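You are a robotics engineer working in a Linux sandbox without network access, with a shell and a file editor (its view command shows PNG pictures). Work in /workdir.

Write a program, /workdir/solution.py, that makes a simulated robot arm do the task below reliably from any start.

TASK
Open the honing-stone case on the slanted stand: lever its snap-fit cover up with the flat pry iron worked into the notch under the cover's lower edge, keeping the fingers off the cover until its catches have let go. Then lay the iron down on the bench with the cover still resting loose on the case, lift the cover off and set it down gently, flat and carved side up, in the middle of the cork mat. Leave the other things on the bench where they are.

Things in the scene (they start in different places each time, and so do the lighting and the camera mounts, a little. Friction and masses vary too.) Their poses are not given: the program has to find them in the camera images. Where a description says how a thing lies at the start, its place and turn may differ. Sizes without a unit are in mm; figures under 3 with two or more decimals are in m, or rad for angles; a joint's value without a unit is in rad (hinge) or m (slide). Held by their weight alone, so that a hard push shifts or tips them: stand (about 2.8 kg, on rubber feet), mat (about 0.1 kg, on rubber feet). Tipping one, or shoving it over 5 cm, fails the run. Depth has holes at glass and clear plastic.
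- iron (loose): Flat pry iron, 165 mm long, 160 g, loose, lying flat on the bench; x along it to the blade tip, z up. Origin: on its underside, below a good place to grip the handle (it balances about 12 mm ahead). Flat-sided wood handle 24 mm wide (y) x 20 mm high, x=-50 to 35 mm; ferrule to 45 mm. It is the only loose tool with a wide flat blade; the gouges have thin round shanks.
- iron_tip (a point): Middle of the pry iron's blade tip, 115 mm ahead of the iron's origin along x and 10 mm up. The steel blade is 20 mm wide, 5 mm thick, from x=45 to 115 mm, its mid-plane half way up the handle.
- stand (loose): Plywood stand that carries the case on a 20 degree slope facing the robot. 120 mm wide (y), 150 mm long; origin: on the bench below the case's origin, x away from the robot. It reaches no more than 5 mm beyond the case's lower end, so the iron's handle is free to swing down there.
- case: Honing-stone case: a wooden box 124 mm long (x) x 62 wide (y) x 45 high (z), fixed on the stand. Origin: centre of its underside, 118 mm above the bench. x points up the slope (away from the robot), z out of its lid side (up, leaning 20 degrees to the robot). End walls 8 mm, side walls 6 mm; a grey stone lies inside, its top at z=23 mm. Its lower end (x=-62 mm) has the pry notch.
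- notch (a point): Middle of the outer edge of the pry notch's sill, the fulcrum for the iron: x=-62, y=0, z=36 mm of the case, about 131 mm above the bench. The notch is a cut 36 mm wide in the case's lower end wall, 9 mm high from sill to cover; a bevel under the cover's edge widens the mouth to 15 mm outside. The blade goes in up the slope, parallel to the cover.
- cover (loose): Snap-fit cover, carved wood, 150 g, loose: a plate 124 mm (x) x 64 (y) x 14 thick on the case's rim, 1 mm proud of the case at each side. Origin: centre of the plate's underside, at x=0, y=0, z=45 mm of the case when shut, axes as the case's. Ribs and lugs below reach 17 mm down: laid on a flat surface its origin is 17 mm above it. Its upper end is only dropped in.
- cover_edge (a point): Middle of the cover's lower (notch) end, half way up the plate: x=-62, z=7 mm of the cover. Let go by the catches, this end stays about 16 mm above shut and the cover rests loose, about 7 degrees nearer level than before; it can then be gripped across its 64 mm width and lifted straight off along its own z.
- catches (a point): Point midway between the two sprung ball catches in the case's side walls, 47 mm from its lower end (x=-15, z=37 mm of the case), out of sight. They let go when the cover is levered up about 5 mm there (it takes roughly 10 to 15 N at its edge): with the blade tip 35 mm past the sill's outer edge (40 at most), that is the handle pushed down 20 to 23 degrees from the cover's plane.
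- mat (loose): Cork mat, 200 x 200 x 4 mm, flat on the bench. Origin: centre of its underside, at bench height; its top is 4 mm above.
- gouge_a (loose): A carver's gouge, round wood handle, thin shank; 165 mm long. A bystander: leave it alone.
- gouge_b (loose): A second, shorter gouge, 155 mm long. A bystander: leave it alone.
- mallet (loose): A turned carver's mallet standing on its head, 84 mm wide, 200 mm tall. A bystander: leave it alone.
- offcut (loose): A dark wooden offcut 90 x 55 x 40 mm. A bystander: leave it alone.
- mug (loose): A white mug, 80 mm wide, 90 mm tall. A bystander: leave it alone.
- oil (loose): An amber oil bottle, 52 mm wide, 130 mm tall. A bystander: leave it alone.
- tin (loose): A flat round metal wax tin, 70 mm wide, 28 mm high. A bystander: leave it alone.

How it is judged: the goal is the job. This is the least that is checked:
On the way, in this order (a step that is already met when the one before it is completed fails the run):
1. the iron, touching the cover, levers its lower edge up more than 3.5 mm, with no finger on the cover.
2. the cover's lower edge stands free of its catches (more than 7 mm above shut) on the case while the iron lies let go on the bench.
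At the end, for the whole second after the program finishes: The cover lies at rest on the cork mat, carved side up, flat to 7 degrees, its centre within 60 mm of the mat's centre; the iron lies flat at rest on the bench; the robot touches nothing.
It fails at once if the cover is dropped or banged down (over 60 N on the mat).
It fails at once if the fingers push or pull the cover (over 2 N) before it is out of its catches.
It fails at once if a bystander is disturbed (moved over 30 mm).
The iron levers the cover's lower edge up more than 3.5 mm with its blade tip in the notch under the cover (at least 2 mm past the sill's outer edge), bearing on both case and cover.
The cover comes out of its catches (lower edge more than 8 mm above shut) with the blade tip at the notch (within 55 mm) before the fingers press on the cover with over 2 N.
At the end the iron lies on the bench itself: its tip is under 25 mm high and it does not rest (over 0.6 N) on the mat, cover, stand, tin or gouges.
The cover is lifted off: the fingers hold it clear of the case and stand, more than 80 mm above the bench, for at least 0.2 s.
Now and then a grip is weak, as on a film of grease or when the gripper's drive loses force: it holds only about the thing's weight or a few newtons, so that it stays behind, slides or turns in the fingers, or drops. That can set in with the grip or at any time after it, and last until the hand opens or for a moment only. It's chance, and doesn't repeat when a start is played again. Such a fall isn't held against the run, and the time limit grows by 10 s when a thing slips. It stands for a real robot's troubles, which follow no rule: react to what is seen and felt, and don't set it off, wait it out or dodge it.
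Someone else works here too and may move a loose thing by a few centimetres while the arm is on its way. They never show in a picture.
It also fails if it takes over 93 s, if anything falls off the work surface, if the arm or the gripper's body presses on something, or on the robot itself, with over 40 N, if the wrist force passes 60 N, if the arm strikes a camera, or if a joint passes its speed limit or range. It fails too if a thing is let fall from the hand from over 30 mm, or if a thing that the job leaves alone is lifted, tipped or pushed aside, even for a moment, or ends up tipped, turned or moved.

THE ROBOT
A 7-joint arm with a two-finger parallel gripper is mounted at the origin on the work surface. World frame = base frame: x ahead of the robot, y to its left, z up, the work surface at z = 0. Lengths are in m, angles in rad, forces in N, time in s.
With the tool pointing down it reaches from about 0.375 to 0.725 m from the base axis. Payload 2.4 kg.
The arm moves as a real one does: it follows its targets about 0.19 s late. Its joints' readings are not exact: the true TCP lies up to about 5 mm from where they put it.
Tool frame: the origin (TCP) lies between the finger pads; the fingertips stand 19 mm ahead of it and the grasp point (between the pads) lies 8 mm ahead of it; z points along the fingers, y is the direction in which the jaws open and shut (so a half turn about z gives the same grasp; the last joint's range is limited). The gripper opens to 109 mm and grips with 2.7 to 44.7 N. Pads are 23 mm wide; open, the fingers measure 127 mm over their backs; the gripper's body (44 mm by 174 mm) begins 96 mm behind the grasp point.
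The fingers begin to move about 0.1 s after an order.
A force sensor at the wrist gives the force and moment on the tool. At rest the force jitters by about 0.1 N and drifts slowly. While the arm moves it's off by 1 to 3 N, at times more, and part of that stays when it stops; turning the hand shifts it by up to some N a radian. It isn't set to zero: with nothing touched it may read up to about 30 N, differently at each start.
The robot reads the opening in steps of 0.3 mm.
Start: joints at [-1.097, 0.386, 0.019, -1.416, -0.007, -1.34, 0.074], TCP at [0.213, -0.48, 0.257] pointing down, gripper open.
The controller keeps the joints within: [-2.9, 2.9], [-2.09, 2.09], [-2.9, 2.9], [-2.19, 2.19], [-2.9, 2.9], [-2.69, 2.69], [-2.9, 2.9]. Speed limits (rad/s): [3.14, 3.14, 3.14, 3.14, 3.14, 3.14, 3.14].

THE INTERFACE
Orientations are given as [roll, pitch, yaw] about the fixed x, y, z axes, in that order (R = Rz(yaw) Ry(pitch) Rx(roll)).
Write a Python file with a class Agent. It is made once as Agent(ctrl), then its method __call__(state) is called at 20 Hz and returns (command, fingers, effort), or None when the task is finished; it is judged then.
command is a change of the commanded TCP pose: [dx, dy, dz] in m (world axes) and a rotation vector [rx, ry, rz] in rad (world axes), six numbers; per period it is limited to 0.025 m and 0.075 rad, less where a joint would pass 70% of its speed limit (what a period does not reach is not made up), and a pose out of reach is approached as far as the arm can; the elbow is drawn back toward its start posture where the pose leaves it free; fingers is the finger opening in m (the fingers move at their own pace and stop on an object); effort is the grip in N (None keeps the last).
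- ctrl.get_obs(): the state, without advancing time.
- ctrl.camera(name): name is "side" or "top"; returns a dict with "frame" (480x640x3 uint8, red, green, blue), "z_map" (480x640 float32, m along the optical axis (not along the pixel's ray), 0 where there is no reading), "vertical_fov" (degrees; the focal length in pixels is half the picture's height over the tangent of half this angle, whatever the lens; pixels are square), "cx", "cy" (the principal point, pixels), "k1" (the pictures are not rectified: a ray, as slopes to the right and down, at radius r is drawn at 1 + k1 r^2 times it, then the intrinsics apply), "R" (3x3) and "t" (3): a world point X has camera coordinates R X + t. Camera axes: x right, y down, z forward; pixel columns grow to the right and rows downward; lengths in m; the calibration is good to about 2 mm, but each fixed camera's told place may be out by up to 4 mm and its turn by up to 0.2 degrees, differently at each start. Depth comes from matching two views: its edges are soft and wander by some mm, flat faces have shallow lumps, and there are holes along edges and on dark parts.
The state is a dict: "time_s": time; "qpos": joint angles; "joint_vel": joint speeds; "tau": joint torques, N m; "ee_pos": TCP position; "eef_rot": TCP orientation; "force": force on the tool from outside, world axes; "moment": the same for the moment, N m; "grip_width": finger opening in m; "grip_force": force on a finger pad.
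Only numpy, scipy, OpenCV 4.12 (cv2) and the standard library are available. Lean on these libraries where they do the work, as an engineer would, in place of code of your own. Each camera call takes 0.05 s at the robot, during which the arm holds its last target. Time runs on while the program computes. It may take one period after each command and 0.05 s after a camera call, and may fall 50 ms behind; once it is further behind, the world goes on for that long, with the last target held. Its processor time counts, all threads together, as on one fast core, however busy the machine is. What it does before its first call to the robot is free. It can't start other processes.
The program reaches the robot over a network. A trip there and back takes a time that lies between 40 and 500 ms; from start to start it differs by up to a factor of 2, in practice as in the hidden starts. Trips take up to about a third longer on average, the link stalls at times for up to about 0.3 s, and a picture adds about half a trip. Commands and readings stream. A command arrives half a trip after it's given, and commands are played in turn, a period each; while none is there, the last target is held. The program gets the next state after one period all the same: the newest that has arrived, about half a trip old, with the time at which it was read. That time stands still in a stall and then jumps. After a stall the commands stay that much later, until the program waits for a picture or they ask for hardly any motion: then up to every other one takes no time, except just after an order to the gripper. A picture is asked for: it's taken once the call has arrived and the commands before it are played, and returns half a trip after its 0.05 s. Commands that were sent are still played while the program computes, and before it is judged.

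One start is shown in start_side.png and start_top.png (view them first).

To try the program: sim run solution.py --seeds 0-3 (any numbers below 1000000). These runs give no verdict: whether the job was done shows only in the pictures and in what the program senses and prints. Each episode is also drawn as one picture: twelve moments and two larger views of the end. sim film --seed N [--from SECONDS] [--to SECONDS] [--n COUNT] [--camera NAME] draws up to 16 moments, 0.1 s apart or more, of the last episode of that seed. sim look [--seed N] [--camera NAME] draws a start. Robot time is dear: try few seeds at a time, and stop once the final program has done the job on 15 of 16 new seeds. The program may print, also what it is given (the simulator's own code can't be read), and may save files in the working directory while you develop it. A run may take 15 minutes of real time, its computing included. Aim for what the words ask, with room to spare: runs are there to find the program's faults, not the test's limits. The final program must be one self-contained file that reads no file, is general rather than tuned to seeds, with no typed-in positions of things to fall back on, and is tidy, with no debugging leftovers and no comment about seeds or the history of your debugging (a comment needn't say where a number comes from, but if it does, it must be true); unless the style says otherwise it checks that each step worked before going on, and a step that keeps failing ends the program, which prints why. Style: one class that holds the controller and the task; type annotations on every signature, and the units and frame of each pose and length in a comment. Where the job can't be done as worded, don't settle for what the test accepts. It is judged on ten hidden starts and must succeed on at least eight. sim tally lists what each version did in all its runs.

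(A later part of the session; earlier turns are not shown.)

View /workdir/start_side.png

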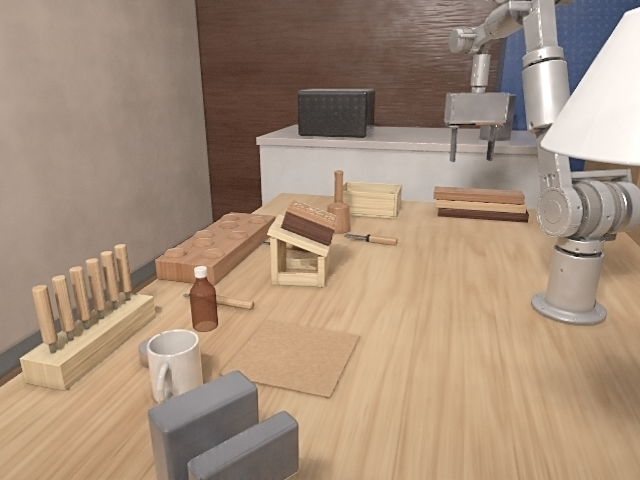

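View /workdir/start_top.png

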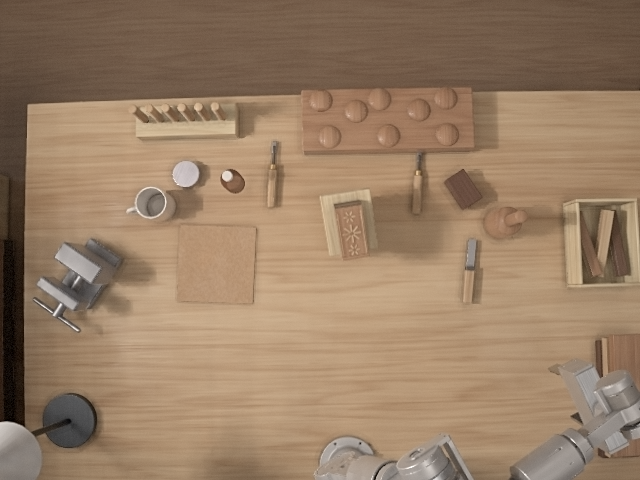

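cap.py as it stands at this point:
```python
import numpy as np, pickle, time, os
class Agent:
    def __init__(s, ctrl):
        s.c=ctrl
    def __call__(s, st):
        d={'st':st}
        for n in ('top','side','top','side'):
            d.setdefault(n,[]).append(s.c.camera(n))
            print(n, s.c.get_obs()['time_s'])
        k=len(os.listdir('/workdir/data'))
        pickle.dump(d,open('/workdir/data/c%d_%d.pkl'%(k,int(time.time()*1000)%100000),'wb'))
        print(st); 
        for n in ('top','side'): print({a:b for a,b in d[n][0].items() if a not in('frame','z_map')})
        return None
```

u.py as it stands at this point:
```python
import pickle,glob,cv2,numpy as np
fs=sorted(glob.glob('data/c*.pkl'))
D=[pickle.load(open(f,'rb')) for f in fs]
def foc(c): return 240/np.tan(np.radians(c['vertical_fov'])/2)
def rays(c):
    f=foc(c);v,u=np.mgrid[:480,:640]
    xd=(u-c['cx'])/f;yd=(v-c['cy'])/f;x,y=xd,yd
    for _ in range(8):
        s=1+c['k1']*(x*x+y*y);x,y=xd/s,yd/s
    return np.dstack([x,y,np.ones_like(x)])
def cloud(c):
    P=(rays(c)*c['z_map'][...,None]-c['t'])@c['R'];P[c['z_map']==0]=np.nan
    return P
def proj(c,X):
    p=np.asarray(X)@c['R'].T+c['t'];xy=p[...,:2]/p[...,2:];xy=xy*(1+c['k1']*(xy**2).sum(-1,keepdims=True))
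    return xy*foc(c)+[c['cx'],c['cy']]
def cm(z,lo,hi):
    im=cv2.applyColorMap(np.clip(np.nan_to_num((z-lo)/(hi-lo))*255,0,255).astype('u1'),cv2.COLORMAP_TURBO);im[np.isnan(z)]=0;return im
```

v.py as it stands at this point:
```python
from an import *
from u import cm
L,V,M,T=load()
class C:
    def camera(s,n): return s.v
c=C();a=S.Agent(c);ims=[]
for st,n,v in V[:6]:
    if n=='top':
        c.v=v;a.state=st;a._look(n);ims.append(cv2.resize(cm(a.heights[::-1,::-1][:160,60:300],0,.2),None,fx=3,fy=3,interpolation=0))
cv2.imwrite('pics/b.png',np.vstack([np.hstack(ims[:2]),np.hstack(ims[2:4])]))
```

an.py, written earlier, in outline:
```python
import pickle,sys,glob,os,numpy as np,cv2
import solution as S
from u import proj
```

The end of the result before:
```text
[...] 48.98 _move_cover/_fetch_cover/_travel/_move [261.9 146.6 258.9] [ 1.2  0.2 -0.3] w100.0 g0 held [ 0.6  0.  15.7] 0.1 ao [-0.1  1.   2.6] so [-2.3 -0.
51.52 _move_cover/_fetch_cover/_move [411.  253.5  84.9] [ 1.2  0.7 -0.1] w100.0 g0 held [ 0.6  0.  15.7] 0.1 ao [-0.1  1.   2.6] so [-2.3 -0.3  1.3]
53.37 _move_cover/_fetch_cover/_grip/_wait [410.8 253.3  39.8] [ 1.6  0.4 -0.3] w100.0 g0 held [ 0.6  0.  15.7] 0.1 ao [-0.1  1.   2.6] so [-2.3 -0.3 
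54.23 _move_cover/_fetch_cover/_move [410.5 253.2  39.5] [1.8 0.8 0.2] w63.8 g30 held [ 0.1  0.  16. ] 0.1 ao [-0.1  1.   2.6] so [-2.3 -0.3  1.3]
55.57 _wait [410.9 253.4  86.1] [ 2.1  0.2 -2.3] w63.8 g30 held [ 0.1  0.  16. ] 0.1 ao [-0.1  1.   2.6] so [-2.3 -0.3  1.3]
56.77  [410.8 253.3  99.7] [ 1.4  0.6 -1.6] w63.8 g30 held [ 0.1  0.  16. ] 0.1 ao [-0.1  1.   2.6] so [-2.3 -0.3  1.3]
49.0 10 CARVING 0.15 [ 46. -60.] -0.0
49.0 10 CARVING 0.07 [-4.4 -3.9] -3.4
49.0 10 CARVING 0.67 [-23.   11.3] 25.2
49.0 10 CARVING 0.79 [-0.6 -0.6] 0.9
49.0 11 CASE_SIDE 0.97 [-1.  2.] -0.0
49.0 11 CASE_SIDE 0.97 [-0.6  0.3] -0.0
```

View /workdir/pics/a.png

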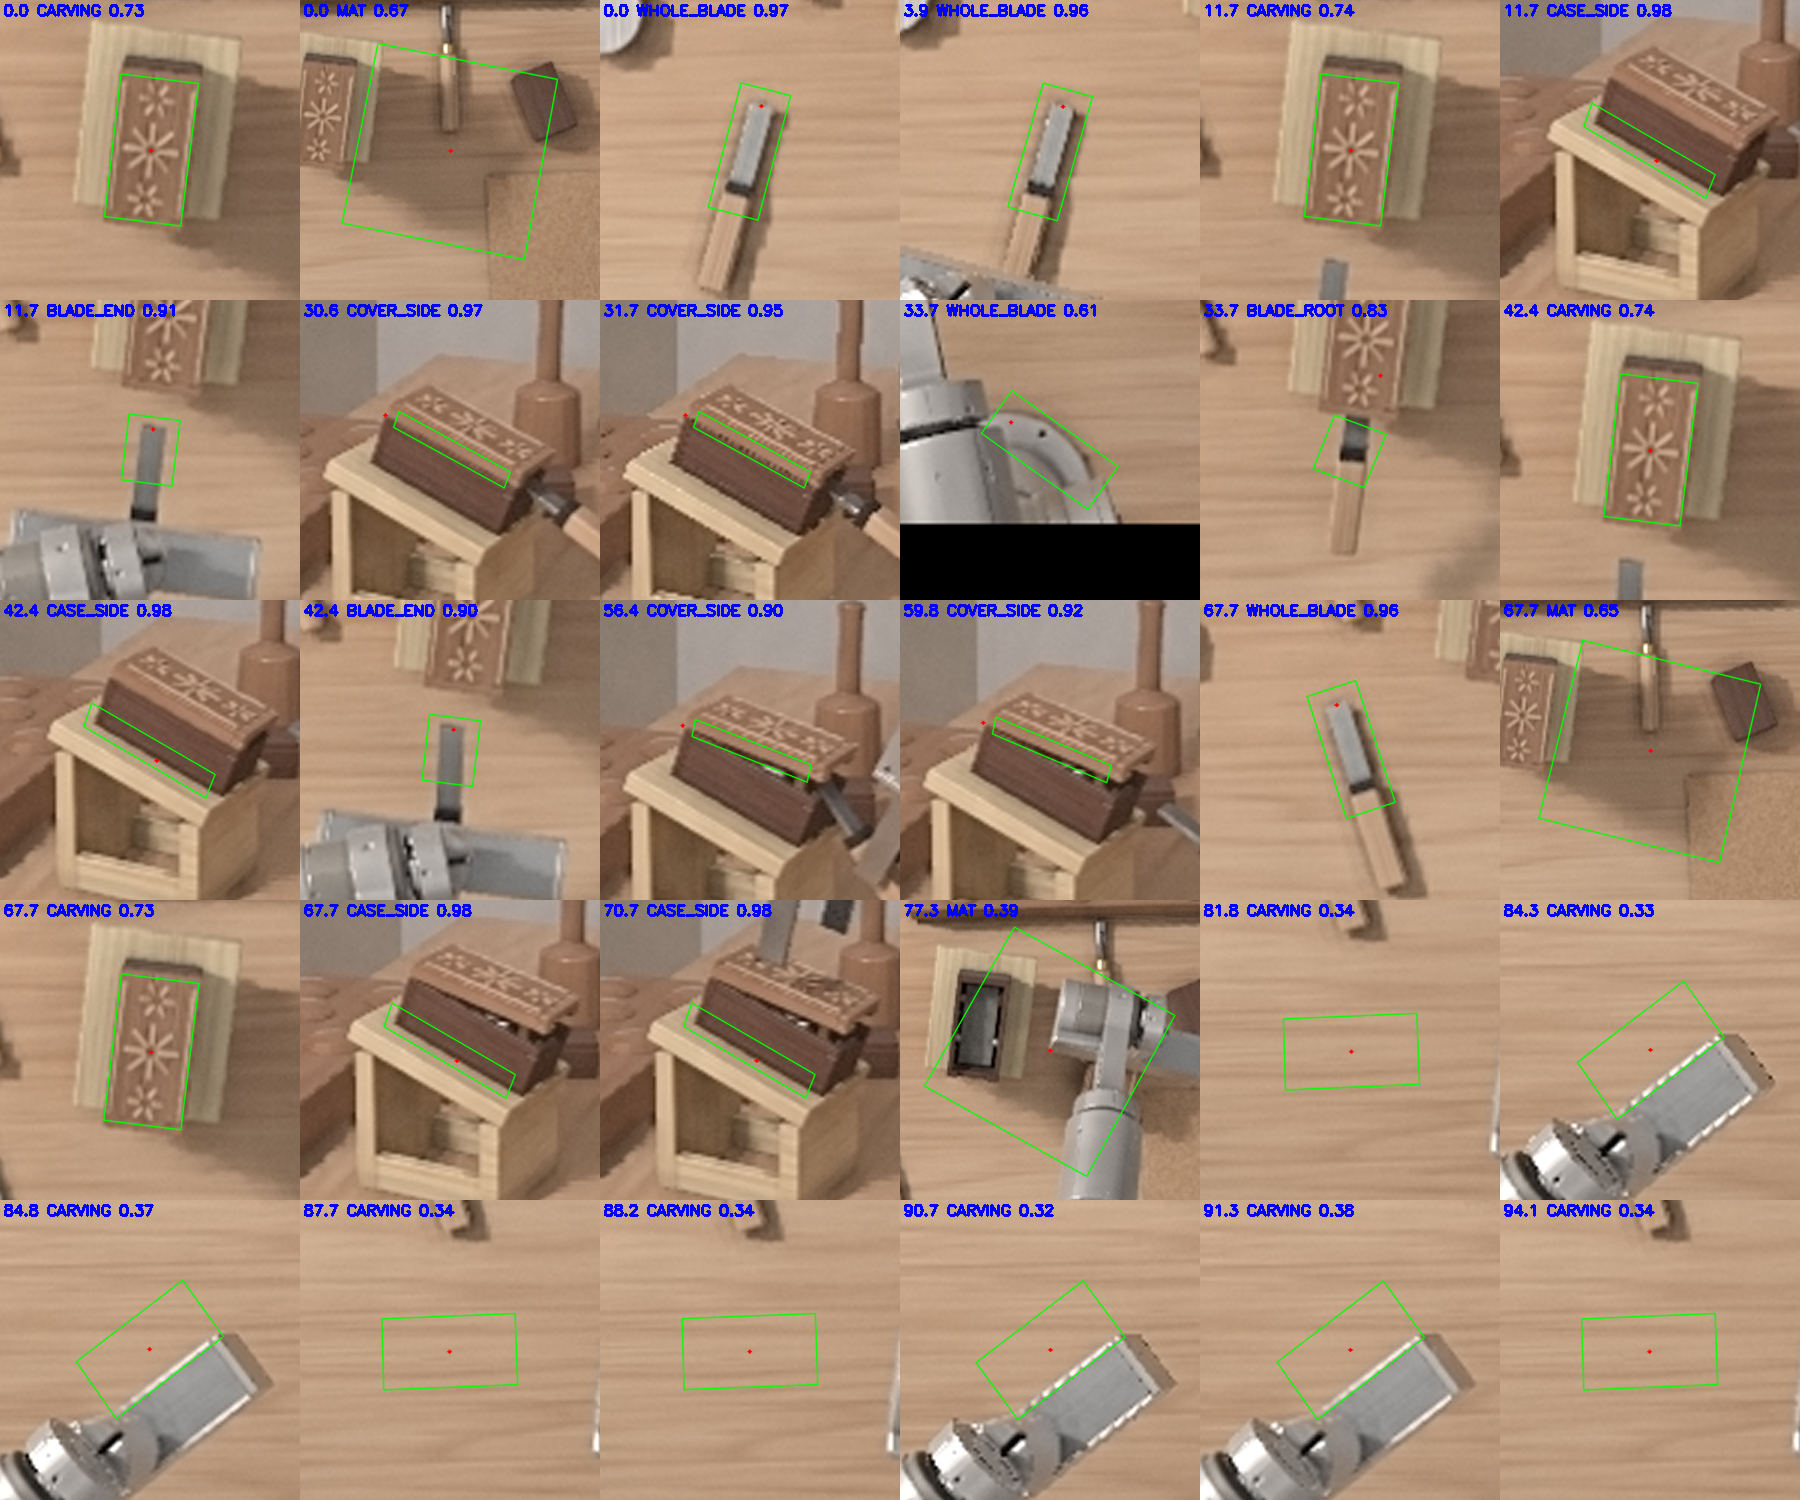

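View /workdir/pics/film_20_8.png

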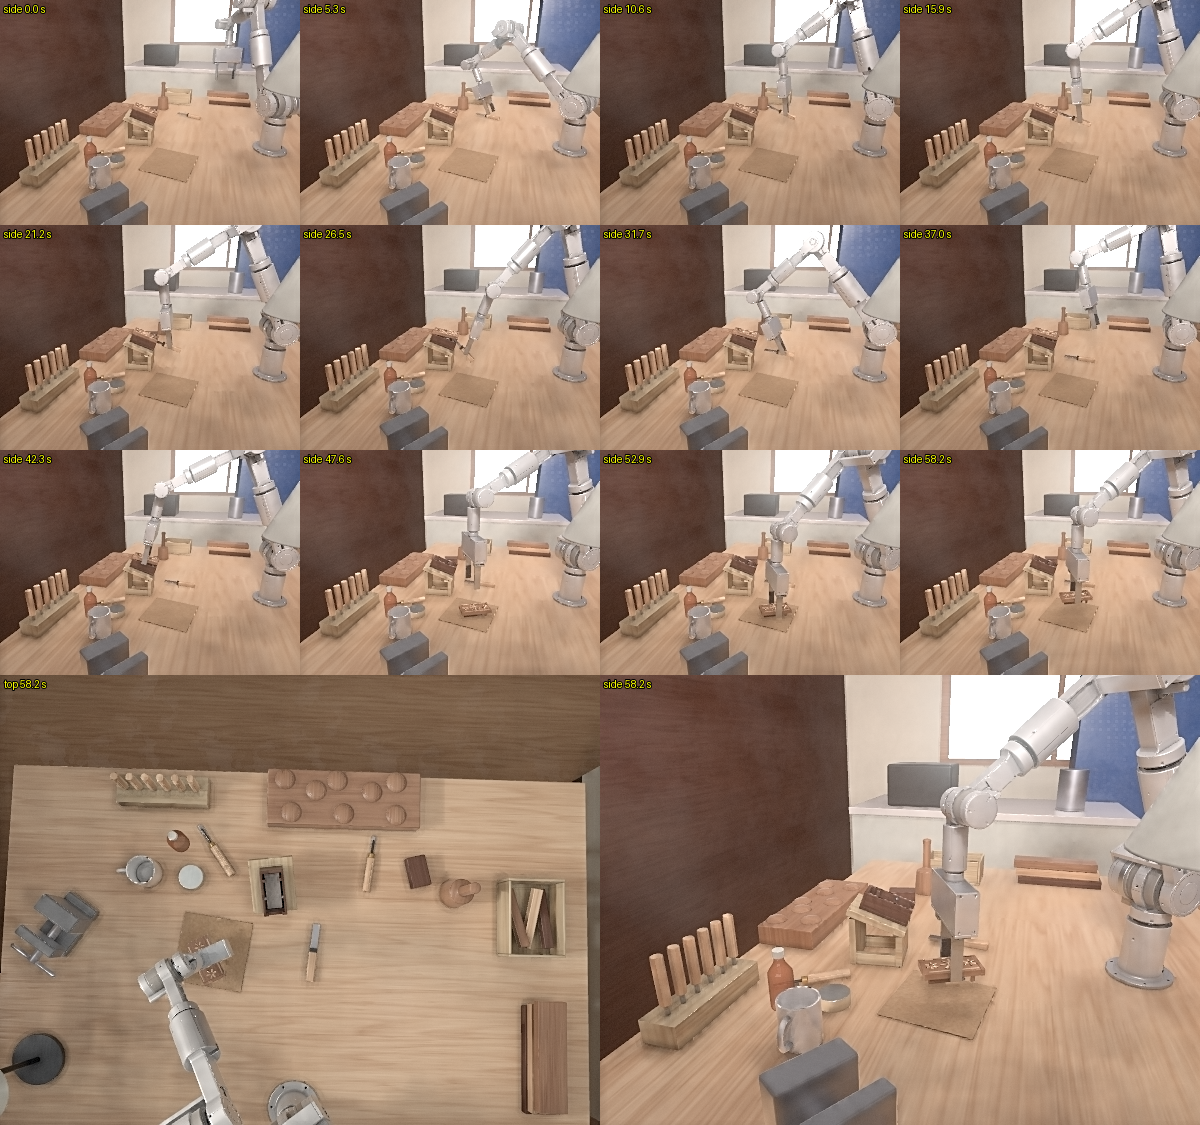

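```bash
cd /workdir; cat > cap.py <<'E'
import pickle, time
class Agent:
    def __init__(s, ctrl): s.c=ctrl
    def __call__(s, st):
        d={'st':st}
        for n in ('top','side'): d[n]=[s.c.camera(n)]
        pickle.dump(d,open('/workdir/data/cz%d.pkl'%(abs(d['top'][0]['t'][0])*1e7),'wb'))
E
sim run cap.py --seeds 6-29 | tail -1; python3 an.py 300585 r 23.3 26.6 | cut -c1-150
cat > v.py <<'E'
from u import *
r=[]
for d in D[6:]:
    f=d['top'][0]['frame'][170:390,130:520].astype('f4')
    g=np.log(f.mean(2)+4)
    gx=cv2.Sobel(g,cv2.CV_32F,1,0,ksize=1);gy=cv2.Sobel(g,cv2.CV_32F,0,1,ksize=1)
    e=cv2.GaussianBlur(np.minimum(abs(gx),.05),(0,0),2)
    r.append(np.hstack([f[...,::-1].astype('u1'),cm(e,0,.04)])[:,:])
r=[cv2.resize(x,None,fx=.8,fy=.8,interpolation=cv2.INTER_AREA) for x in r]
cv2.imwrite('pics/a.png',np.vstack([np.hstack(r[i:i+3]) for i in range(0,24,3)]))
E
python3 v.py
```

View /workdir/pics/a.png

```text
24 run
23.38 ['_lower_onto', '_move', '_tick'] [349.6 205.6  53.6] [348.8 205.   53.6] [ 0.5 -0.1 -1.7] [-0.1, 0.01, 0.14] w23.7 g44.0
23.48 ['_lower_onto', '_move', '_tick'] [349.6 205.6  51.2] [348.5 204.8  53.5] [ 0.6  0.4 -1.5] [-0.1, 0.01, 0.13] w23.7 g44.0
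23.57 ['_lower_onto', '_move', '_tick'] [349.6 205.6  47.7] [348.7 204.9  53.6] [ 0.5  0.  -1.4] [-0.1, 0.01, 0.14] w23.7 g44.0
23.68 ['_lower_onto', '_move', '_tick'] [349.6 205.6  44.2] [349.  205.2  53.5] [-0.   0.2 -1.2] [-0.1, 0.01, 0.13] w23.7 g44.0
23.77 ['_lower_onto', '_move', '_tick'] [349.6 205.6  40.7] [349.4 205.4  52.4] [-0.2  0.  -1.9] [-0.11, 0.03, 0.14] w23.7 g44.0
23.88 ['_lower_onto', '_move', '_tick'] [349.6 205.6  37.2] [350.5 206.2  50. ] [-0.1  0.  -0.7] [-0.1, 0.02, 0.13] w23.7 g44.0
23.98 ['_lower_onto', '_move', '_tick'] [349.6 205.6  33.7] [351.4 206.9  46.8] [ 0.8  0.  -1.3] [-0.08, -0.04, 0.13] w23.7 g44.0
24.08 ['_lower_onto', '_move', '_tick'] [349.6 205.6  30.4] [350.4 206.2  43.2] [ 0.5  0.4 -1.6] [-0.1, 0.01, 0.14] w23.7 g44.0
24.18 ['_lower_onto', '_move', '_tick'] [349.6 205.6  28.9] [349.4 205.5  39.6] [ 0.5  0.2 -1.7] [-0.1, 0.03, 0.14] w23.7 g44.0
24.27 ['_move', '_back_off', '_tick'] [349.8 205.6  36.6] [349.8 205.6  36.6] [-1.7 -1.2  2.7] [0.01, -0.16, 0.14] w23.7 g44.0
24.38 ['_lay_iron_down', '_lower_onto', '_tick'] [349.8 205.6  35.9] [351.2 206.4  33.7] [-0.4  0.4  3.8] [0.12, -0.35, 0.14] w23.7 g44.0
24.49 ['_lay_iron_down', '_lower_onto', '_tick'] [349.8 205.6  35.2] [350.6 206.1  31. ] [-0.1  0.2  3.9] [0.17, -0.47, 0.14] w23.7 g44.0
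24.57 ['_lay_iron_down', '_lower_onto', '_tick'] [349.8 205.6  34.5] [349.8 205.4  31.5] [0.6 0.  2.8] [0.23, -0.53, 0.14] w23.7 g44.0
24.68 ['_lay_iron_down', '_lower_onto', '_tick'] [349.8 205.6  33.8] [348.1 204.3  32.9] [-0.1 -0.   0.4] [0.01, -0.17, 0.14] w23.7 g44.0
24.78 ['_lay_iron_down', '_lower_onto', '_tick'] [349.8 205.6  33.1] [347.7 204.2  33.4] [ 0.2  0.  -1.2] [-0.09, -0.01, 0.13] w23.7 g44.0
24.88 ['_lay_iron_down', '_lower_onto', '_tick'] [349.8 205.6  32.4] [347.9 204.4  33.6] [-0.2 -0.4 -1.9] [-0.11, 0.02, 0.13] w23.7 g44.0
24.99 ['_lay_iron_down', '_lower_onto', '_tick'] [349.8 205.6  31.7] [348.7 204.8  33.7] [ 0.1 -0.1 -1.8] [-0.1, 0.02, 0.14] w23.7 g44.0
25.07 ['_lay_iron_down', '_lower_onto', '_tick'] [349.8 205.6  31. ] [349.2 205.2  33.8] [ 0.7 -0.1 -1.6] [-0.1, 0.02, 0.12] w23.7 g44.0
25.18 ['_lay_iron_down', '_lower_onto', '_tick'] [349.8 205.6  30.3] [349.6 205.5  33.8] [ 0.6 -0.7 -1.7] [-0.1, 0.01, 0.12] w23.7 g44.0
25.28 ['_lay_iron_down', '_lower_onto', '_tick'] [349.8 205.6  29.6] [349.8 205.6  33. ] [ 0.  -0.9 -1.5] [-0.1, 0.02, 0.14] w23.7 g44.0
25.38 ['_lay_iron_down', '_lower_onto', '_tick'] [349.8 205.6  28.9] [350.  205.7  32.2] [-0.5 -0.7 -0. ] [-0.04, -0.08, 0.13] w23.7 g44.0
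25.48 ['_lay_iron_down', '_lower_onto', '_tick'] [349.8 205.6  28.2] [350.3 205.8  31.5] [-0.5 -0.9  2.4] [0.05, -0.2, 0.14] w23.7 g44.0
25.57 ['_lay_iron_down', '_lower_onto', '_tick'] [349.8 205.6  27.5] [350.5 205.8  31. ] [-1.1 -0.7  4.6] [0.12, -0.3, 0.15] w23.7 g44.0
25.68 ['_lay_iron_down', '_lower_onto', '_wait'] [350.5 205.9  31.4] [350.6 205.9  30.1] [-0.6 -0.2  4.8] [0.1, -0.31, 0.13] w23.7 g44.0
25.78 ['_lay_iron_down', '_lower_onto', '_wait'] [350.5 205.9  31.4] [350.6 206.   29.3] [-0.7 -0.2  4.8] [0.09, -0.31, 0.13] w23.7 g44.0
25.88 ['_lay_iron_down', '_lower_onto', '_wait'] [350.5 205.9  31.4] [350.7 206.   28.9] [-0.4 -0.4  4.4] [0.11, -0.33, 0.13] w23.7 g44.0
25.98 ['_fetch_iron', '_lay_iron_down', '_release'] [350.5 205.9  31.4] [350.6 205.9  29.1] [0.9 0.4 3.4] [0.27, -0.58, 0.14] w23.7 g44.0
26.08 ['_fetch_iron', '_lay_iron_down', '_release'] [350.5 205.9  31.4] [349.9 205.5  29.6] [0.6 0.7 2.2] [0.17, -0.43, 0.14] w23.7 g44.0
26.18 ['_fetch_iron', '_lay_iron_down', '_release'] [350.5 205.9  31.4] [349.5 205.2  30. ] [0.4 0.3 1.2] [0.09, -0.29, 0.14] w23.7 g44.0
26.28 ['_fetch_iron', '_lay_iron_down', '_release'] [350.5 205.9  31.4] [348.6 204.6  30.3] [-0.2 -0.6 -0.1] [-0.09, 0.01, 0.13] w28.8 g0.0
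26.39 ['_fetch_iron', '_lay_iron_down', '_release'] [350.5 205.9  31.4] [348.6 204.5  30.6] [-0.2 -0.8  0. ] [-0.09, 0.01, 0.14] w43.4 g0.0
26.48 ['_lay_iron_down', '_move', '_tick'] [350.5 205.9  31.8] [349.6 205.2  31. ] [0.1 0.4 0.5] [-0.09, -0.0, 0.14] w56.6 g0.0
26.59 ['_lay_iron_down', '_move', '_tick'] [350.5 205.9  37.7] [350.1 205.6  31.2] [0. 0. 0.] [-0.1, 0.01, 0.14] w63.2 g0.0
```

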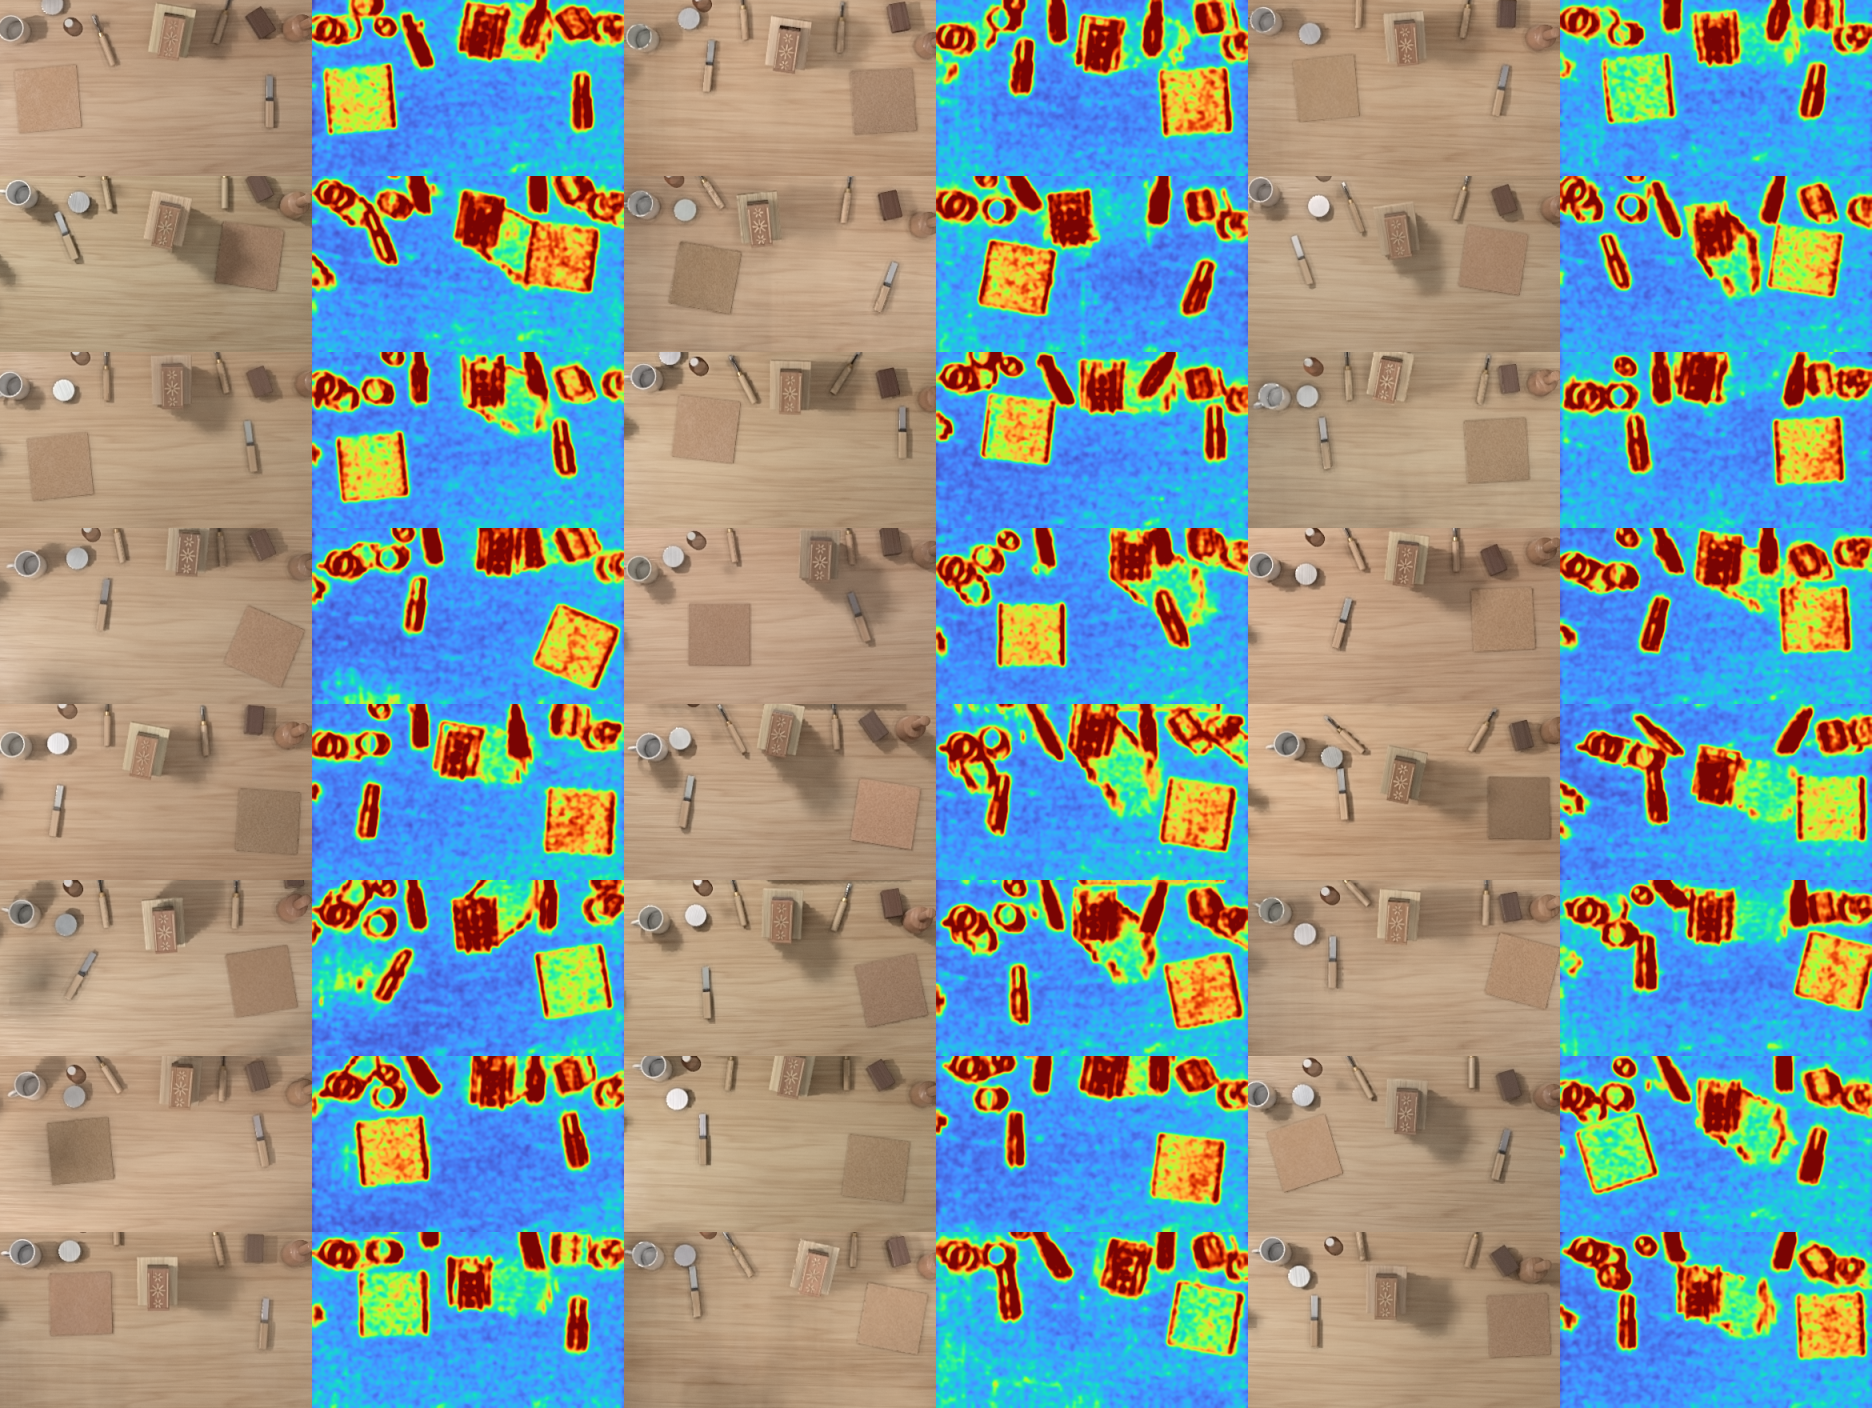

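```bash
cd /workdir; cat > v.py <<'E'
from an import *
L,V,M,T=load('300585')
for st,tg,n,loc,held,*_ in L[::5]:
    if 14<st['time_s']<27: print('%.1f'%st['time_s'],n[-3:-1],st['ee_pos']*1e3,np.degrees(st['eef_rot']),np.round(st['qpos'],2).tolist(),st['force']-L[0][0]['force'],np.round(st['moment']-L[0][0]['moment'],2).tolist())
E
python3 v.py; python3 an.py 300585 v
```

View /workdir/pics/a.png

```text
14.2 ['_move', '_settle'] [291.9  69.2 259.3] [179.9   5.8  13.3] [0.49, 0.01, -0.15, -1.9, 0.01, -1.34, 0.11] [ 0.4 -0.2  0.1] [-0.06, -0.05, 0.12]
14.6 ['_travel', '_move'] [291.9  69.  260.1] [180.    5.8  13.3] [0.48, 0.0, -0.14, -1.9, 0.01, -1.34, 0.11] [0.5 0.1 0.5] [-0.06, -0.04, 0.12]
14.9 ['_travel', '_move'] [293.7  69.8 260.7] [180.    5.6  12.9] [0.48, 0.01, -0.14, -1.89, 0.01, -1.34, 0.11] [-0.5  0.7  0.2] [-0.07, 0.01, 0.13]
15.1 ['_travel', '_move'] [323.   81.6 260.8] [179.8   3.7   7.6] [0.47, 0.05, -0.13, -1.85, 0.02, -1.31, 0.2] [ 0.4 -0.5  0.4] [-0.08, 0.02, 0.11]
15.4 ['_travel', '_move'] [367.8 107.1 247.8] [179.9   0.8   0.6] [0.47, 0.13, -0.11, -1.8, 0.02, -1.23, 0.35] [-0.   0.1 -0.2] [-0.08, -0.01, 0.12]
15.6 ['_travel', '_move'] [381.4 113.9 205.5] [-179.9   -0.2   -1.1] [0.47, 0.19, -0.11, -1.86, 0.02, -1.1, 0.37] [2.4 0.7 1.7] [-0.06, 0.02, 0.11]
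15.9 ['_move', '_settle'] [383.3 115.9 125.4] [-179.9   -0.2   -1.2] [0.47, 0.29, -0.11, -1.98, 0.04, -0.86, 0.36] [-0.4 -1.8  0.5] [-0.06, 0.02, 0.11]
16.1 ['_move', '_settle'] [382.3 114.5  66.2] [-180.    -0.1   -1.4] [0.46, 0.39, -0.1, -2.06, 0.06, -0.69, 0.34] [ 1.1 -0.2 -1. ] [-0.06, 0.04, 0.11]
16.4 ['_move', '_settle'] [381.2 113.4  55.5] [-180.    -0.1   -1.3] [0.45, 0.41, -0.1, -2.08, 0.06, -0.66, 0.34] [ 0.7 -0.   0.1] [-0.07, 0.03, 0.11]
16.6 ['_move', '_settle'] [380.4 113.4  54.4] [180.    0.   -1.3] [0.45, 0.41, -0.1, -2.08, 0.06, -0.65, 0.34] [0.3 0.2 0.2] [-0.06, 0.02, 0.1]
16.9 ['_pick_iron', '_move'] [380.  113.8  54.1] [180.    0.   -1.2] [0.46, 0.41, -0.1, -2.08, 0.06, -0.65, 0.34] [0.2 0.1 0.3] [-0.06, 0.02, 0.11]
17.1 ['_pick_iron', '_move'] [379.8 114.3  48.2] [180.    0.   -1.1] [0.46, 0.43, -0.1, -2.08, 0.07, -0.64, 0.33] [ 0.6 -0.6 -0.1] [-0.07, 0.03, 0.11]
17.4 ['_move', '_settle'] [379.6 114.6  36.3] [180.    0.1  -1. ] [0.45, 0.45, -0.09, -2.09, 0.07, -0.6, 0.33] [-0.1  0.   0.1] [-0.06, 0.03, 0.11]
17.6 ['_move', '_settle'] [379.8 114.   28.1] [180.    0.1  -1.1] [0.45, 0.47, -0.09, -2.1, 0.07, -0.58, 0.33] [ 0.9 -0.4  0.1] [-0.06, 0.03, 0.11]
17.9 ['_pick_iron', '_probe'] [379.9 114.   27.2] [180.    0.   -1.1] [0.45, 0.47, -0.09, -2.1, 0.08, -0.57, 0.33] [0.7 0.1 0.5] [-0.07, 0.02, 0.1]
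18.1 ['_pick_iron', '_probe'] [380.  114.1  26.9] [180.    0.   -1.1] [0.45, 0.47, -0.09, -2.1, 0.08, -0.57, 0.33] [ 0.6 -0.2 -0. ] [-0.07, 0.02, 0.1]
18.4 ['_pick_iron', '_probe'] [379.9 114.   24.9] [180.    0.1  -1.1] [0.45, 0.47, -0.09, -2.1, 0.08, -0.57, 0.32] [ 0.2 -0.3 -0. ] [-0.07, 0.03, 0.11]
18.5 ['_pick_iron', '_probe'] [379.9 114.   23.5] [180.    0.1  -1.1] [0.45, 0.48, -0.09, -2.11, 0.08, -0.56, 0.32] [ 0.3 -0.4  0.8] [-0.07, 0.02, 0.11]
18.9 ['_pick_iron', '_probe'] [379.8 114.   21.1] [180.    0.1  -1.1] [0.45, 0.48, -0.09, -2.11, 0.08, -0.56, 0.32] [0.5 0.1 1.8] [-0.03, 0.02, 0.11]
19.1 ['_pick_iron', '_move'] [379.9 114.1  21. ] [180.   0.  -1.] [0.45, 0.48, -0.09, -2.11, 0.08, -0.56, 0.32] [-1.8 -0.3 22.6] [0.46, 0.41, 0.1]
19.4 ['_pick_iron', '_grip'] [379.7 114.1  21.2] [180.    0.1  -1.3] [0.45, 0.48, -0.09, -2.11, 0.08, -0.56, 0.32] [0.6 0.9 2.6] [0.11, -0.24, 0.02]
19.6 ['_pick_iron', '_grip'] [377.8 113.1  22.6] [179.8   0.4  -1.2] [0.45, 0.48, -0.09, -2.11, 0.08, -0.57, 0.32] [ 0.5 -0.2 -0. ] [-0.06, 0.03, 0.1]
19.9 ['_pick_iron', '_grip'] [379.  113.8  23.5] [179.9   0.2  -1.1] [0.45, 0.48, -0.09, -2.11, 0.08, -0.57, 0.32] [ 0.1 -0.6 -1.6] [-0.07, 0.04, 0.1]
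20.1 ['_pick_iron', '_move'] [379.3 113.8  24. ] [179.9   0.1  -1.1] [0.45, 0.48, -0.1, -2.1, 0.08, -0.57, 0.32] [ 0.4 -0.4 -1.5] [-0.07, 0.05, 0.11]
20.3 ['_pick_iron', '_move'] [379.4 113.7  24.6] [179.9   0.1  -1.2] [0.45, 0.47, -0.1, -2.1, 0.08, -0.57, 0.32] [ 0.1 -0.1 -1.9] [-0.06, 0.09, 0.11]
20.6 ['_pick_iron', '_move'] [379.5 113.8  43.5] [180.    0.1  -1.1] [0.46, 0.44, -0.1, -2.09, 0.07, -0.62, 0.33] [-0.7 -0.6 -2.2] [-0.04, 0.21, 0.11]
20.9 ['_travel', '_move'] [379.6 114.3  63.7] [180.    0.1  -1.1] [0.47, 0.4, -0.11, -2.07, 0.07, -0.68, 0.33] [-1.6 -0.3 -1.6] [-0.0, 0.33, 0.13]
21.1 ['_travel', '_move'] [379.5 113.8  71.4] [179.9   0.1  -1.1] [0.47, 0.38, -0.11, -2.06, 0.06, -0.71, 0.34] [-1.   0.1 -2. ] [-0.02, 0.29, 0.12]
21.4 ['_travel', '_move'] [379.5 113.8 102.9] [179.9   0.2  -1.1] [0.47, 0.33, -0.12, -2.02, 0.05, -0.8, 0.35] [ 0.6 -0.6 -7. ] [-0.01, 0.46, 0.13]
21.6 ['_travel', '_move'] [378.5 126.8 143.5] [-179.9   -0.4    3.5] [0.49, 0.26, -0.1, -1.96, 0.03, -0.91, 0.32] [ 1.3  0.4 -0.6] [-0.06, -0.05, 0.11]
21.9 ['_travel', '_move'] [365.2 160.3 149.1] [179.9   0.1  15. ] [0.54, 0.25, -0.04, -1.96, 0.01, -0.94, 0.23] [ 0.1  0.9 -0.9] [-0.08, 0.03, 0.13]
22.1 ['_travel', '_move'] [356.4 197.4 143.4] [-180.    -0.6   26.8] [0.59, 0.26, 0.01, -1.96, -0.0, -0.91, 0.13] [1.  0.6 0.1] [0.05, -0.15, 0.13]
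22.4 ['_travel', '_move'] [352.1 206.6  97.2] [180.   -0.2  30.2] [0.61, 0.33, 0.02, -2.02, -0.01, -0.79, 0.1] [-0.1  0.3 -1.9] [-0.08, 0.04, 0.13]
22.6 ['_move', '_settle'] [351.4 206.9  63. ] [179.9  -0.1  30.6] [0.61, 0.39, 0.01, -2.06, -0.01, -0.69, 0.09] [ 0.2 -0.4 -2. ] [-0.1, -0.0, 0.13]
22.9 ['_move', '_settle'] [350.2 205.8  55.2] [180.    0.1  30.5] [0.62, 0.41, 0.0, -2.07, -0.0, -0.67, 0.09] [ 0.3 -0.2 -1.5] [-0.09, 0.01, 0.14]
23.1 ['_move', '_settle'] [349.5 205.4  54.1] [180.    0.2  30.5] [0.62, 0.41, -0.01, -2.07, 0.0, -0.66, 0.08] [ 0.6 -0.2 -1.6] [-0.1, 0.03, 0.12]
23.4 ['_lower_onto', '_move'] [348.8 205.   53.6] [180.    0.3  30.5] [0.63, 0.41, -0.01, -2.07, 0.01, -0.66, 0.08] [ 0.5 -0.1 -1.7] [-0.1, 0.01, 0.14]
23.6 ['_lower_onto', '_move'] [348.9 205.1  53.6] [180.    0.3  30.5] [0.63, 0.41, -0.02, -2.07, 0.01, -0.66, 0.08] [ 0.3  0.3 -1.3] [-0.1, 0.01, 0.12]
23.9 ['_lower_onto', '_move'] [350.5 206.2  50. ] [180.    0.1  30.5] [0.64, 0.42, -0.03, -2.07, 0.02, -0.65, 0.07] [-0.1  0.  -0.7] [-0.1, 0.02, 0.13]
24.1 ['_lower_onto', '_move'] [349.9 205.8  41.7] [180.    0.2  30.5] [0.64, 0.44, -0.03, -2.08, 0.02, -0.63, 0.07] [ 0.6  0.4 -1. ] [-0.1, 0.02, 0.14]
24.4 ['_lay_iron_down', '_lower_onto'] [351.2 206.4  33.7] [180.   -0.1  30.5] [0.65, 0.46, -0.03, -2.08, 0.03, -0.6, 0.06] [-0.4  0.4  3.8] [0.12, -0.35, 0.14]
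24.6 ['_lay_iron_down', '_lower_onto'] [348.6 204.6  32.5] [179.9   0.4  30.4] [0.65, 0.46, -0.04, -2.08, 0.03, -0.61, 0.06] [-0.3  0.3  0.5] [0.08, -0.28, 0.14]
24.9 ['_lay_iron_down', '_lower_onto'] [347.9 204.4  33.6] [179.9   0.5  30.4] [0.65, 0.46, -0.04, -2.08, 0.03, -0.61, 0.06] [-0.2 -0.4 -1.9] [-0.11, 0.02, 0.13]
25.1 ['_lay_iron_down', '_lower_onto'] [349.5 205.4  33.9] [179.9   0.2  30.5] [0.66, 0.46, -0.05, -2.08, 0.04, -0.61, 0.05] [ 0.4 -0.2 -1.7] [-0.1, 0.02, 0.13]
25.4 ['_lay_iron_down', '_lower_onto'] [350.  205.7  32.2] [179.9   0.1  30.5] [0.66, 0.46, -0.05, -2.08, 0.04, -0.6, 0.05] [-0.5 -0.7 -0. ] [-0.04, -0.08, 0.13]
25.6 ['_lower_onto', '_back_off'] [350.5 205.9  30.4] [179.9   0.1  30.5] [0.66, 0.47, -0.05, -2.08, 0.04, -0.6, 0.05] [-0.4 -0.4  4.5] [0.1, -0.29, 0.14]
25.9 ['_lay_iron_down', '_lower_onto'] [350.7 206.   28.9] [179.9   0.1  30.4] [0.66, 0.47, -0.06, -2.08, 0.04, -0.59, 0.04] [-0.4 -0.4  4.4] [0.11, -0.33, 0.13]
26.1 ['_fetch_iron', '_lay_iron_down'] [349.7 205.3  29.9] [179.9   0.3  30.5] [0.67, 0.47, -0.06, -2.08, 0.05, -0.6, 0.04] [0.3 0.5 1.8] [0.13, -0.36, 0.14]
26.4 ['_fetch_iron', '_lay_iron_down'] [348.6 204.5  30.6] [179.9   0.5  30.5] [0.67, 0.47, -0.06, -2.08, 0.05, -0.6, 0.04] [-0.2 -0.8  0. ] [-0.09, 0.01, 0.14]
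26.6 ['_lay_iron_down', '_move'] [350.2 205.6  31.3] [179.9   0.1  30.5] [0.67, 0.47, -0.07, -2.08, 0.05, -0.6, 0.04] [0.4 0.1 0.1] [-0.09, 0.01, 0.13]
26.9 ['_lay_iron_down', '_move'] [350.2 205.5  36.2] [179.9   0.2  30.4] [0.67, 0.46, -0.07, -2.07, 0.05, -0.62, 0.04] [-0.8 -0.1 -0. ] [-0.1, 0.0, 0.14]
```

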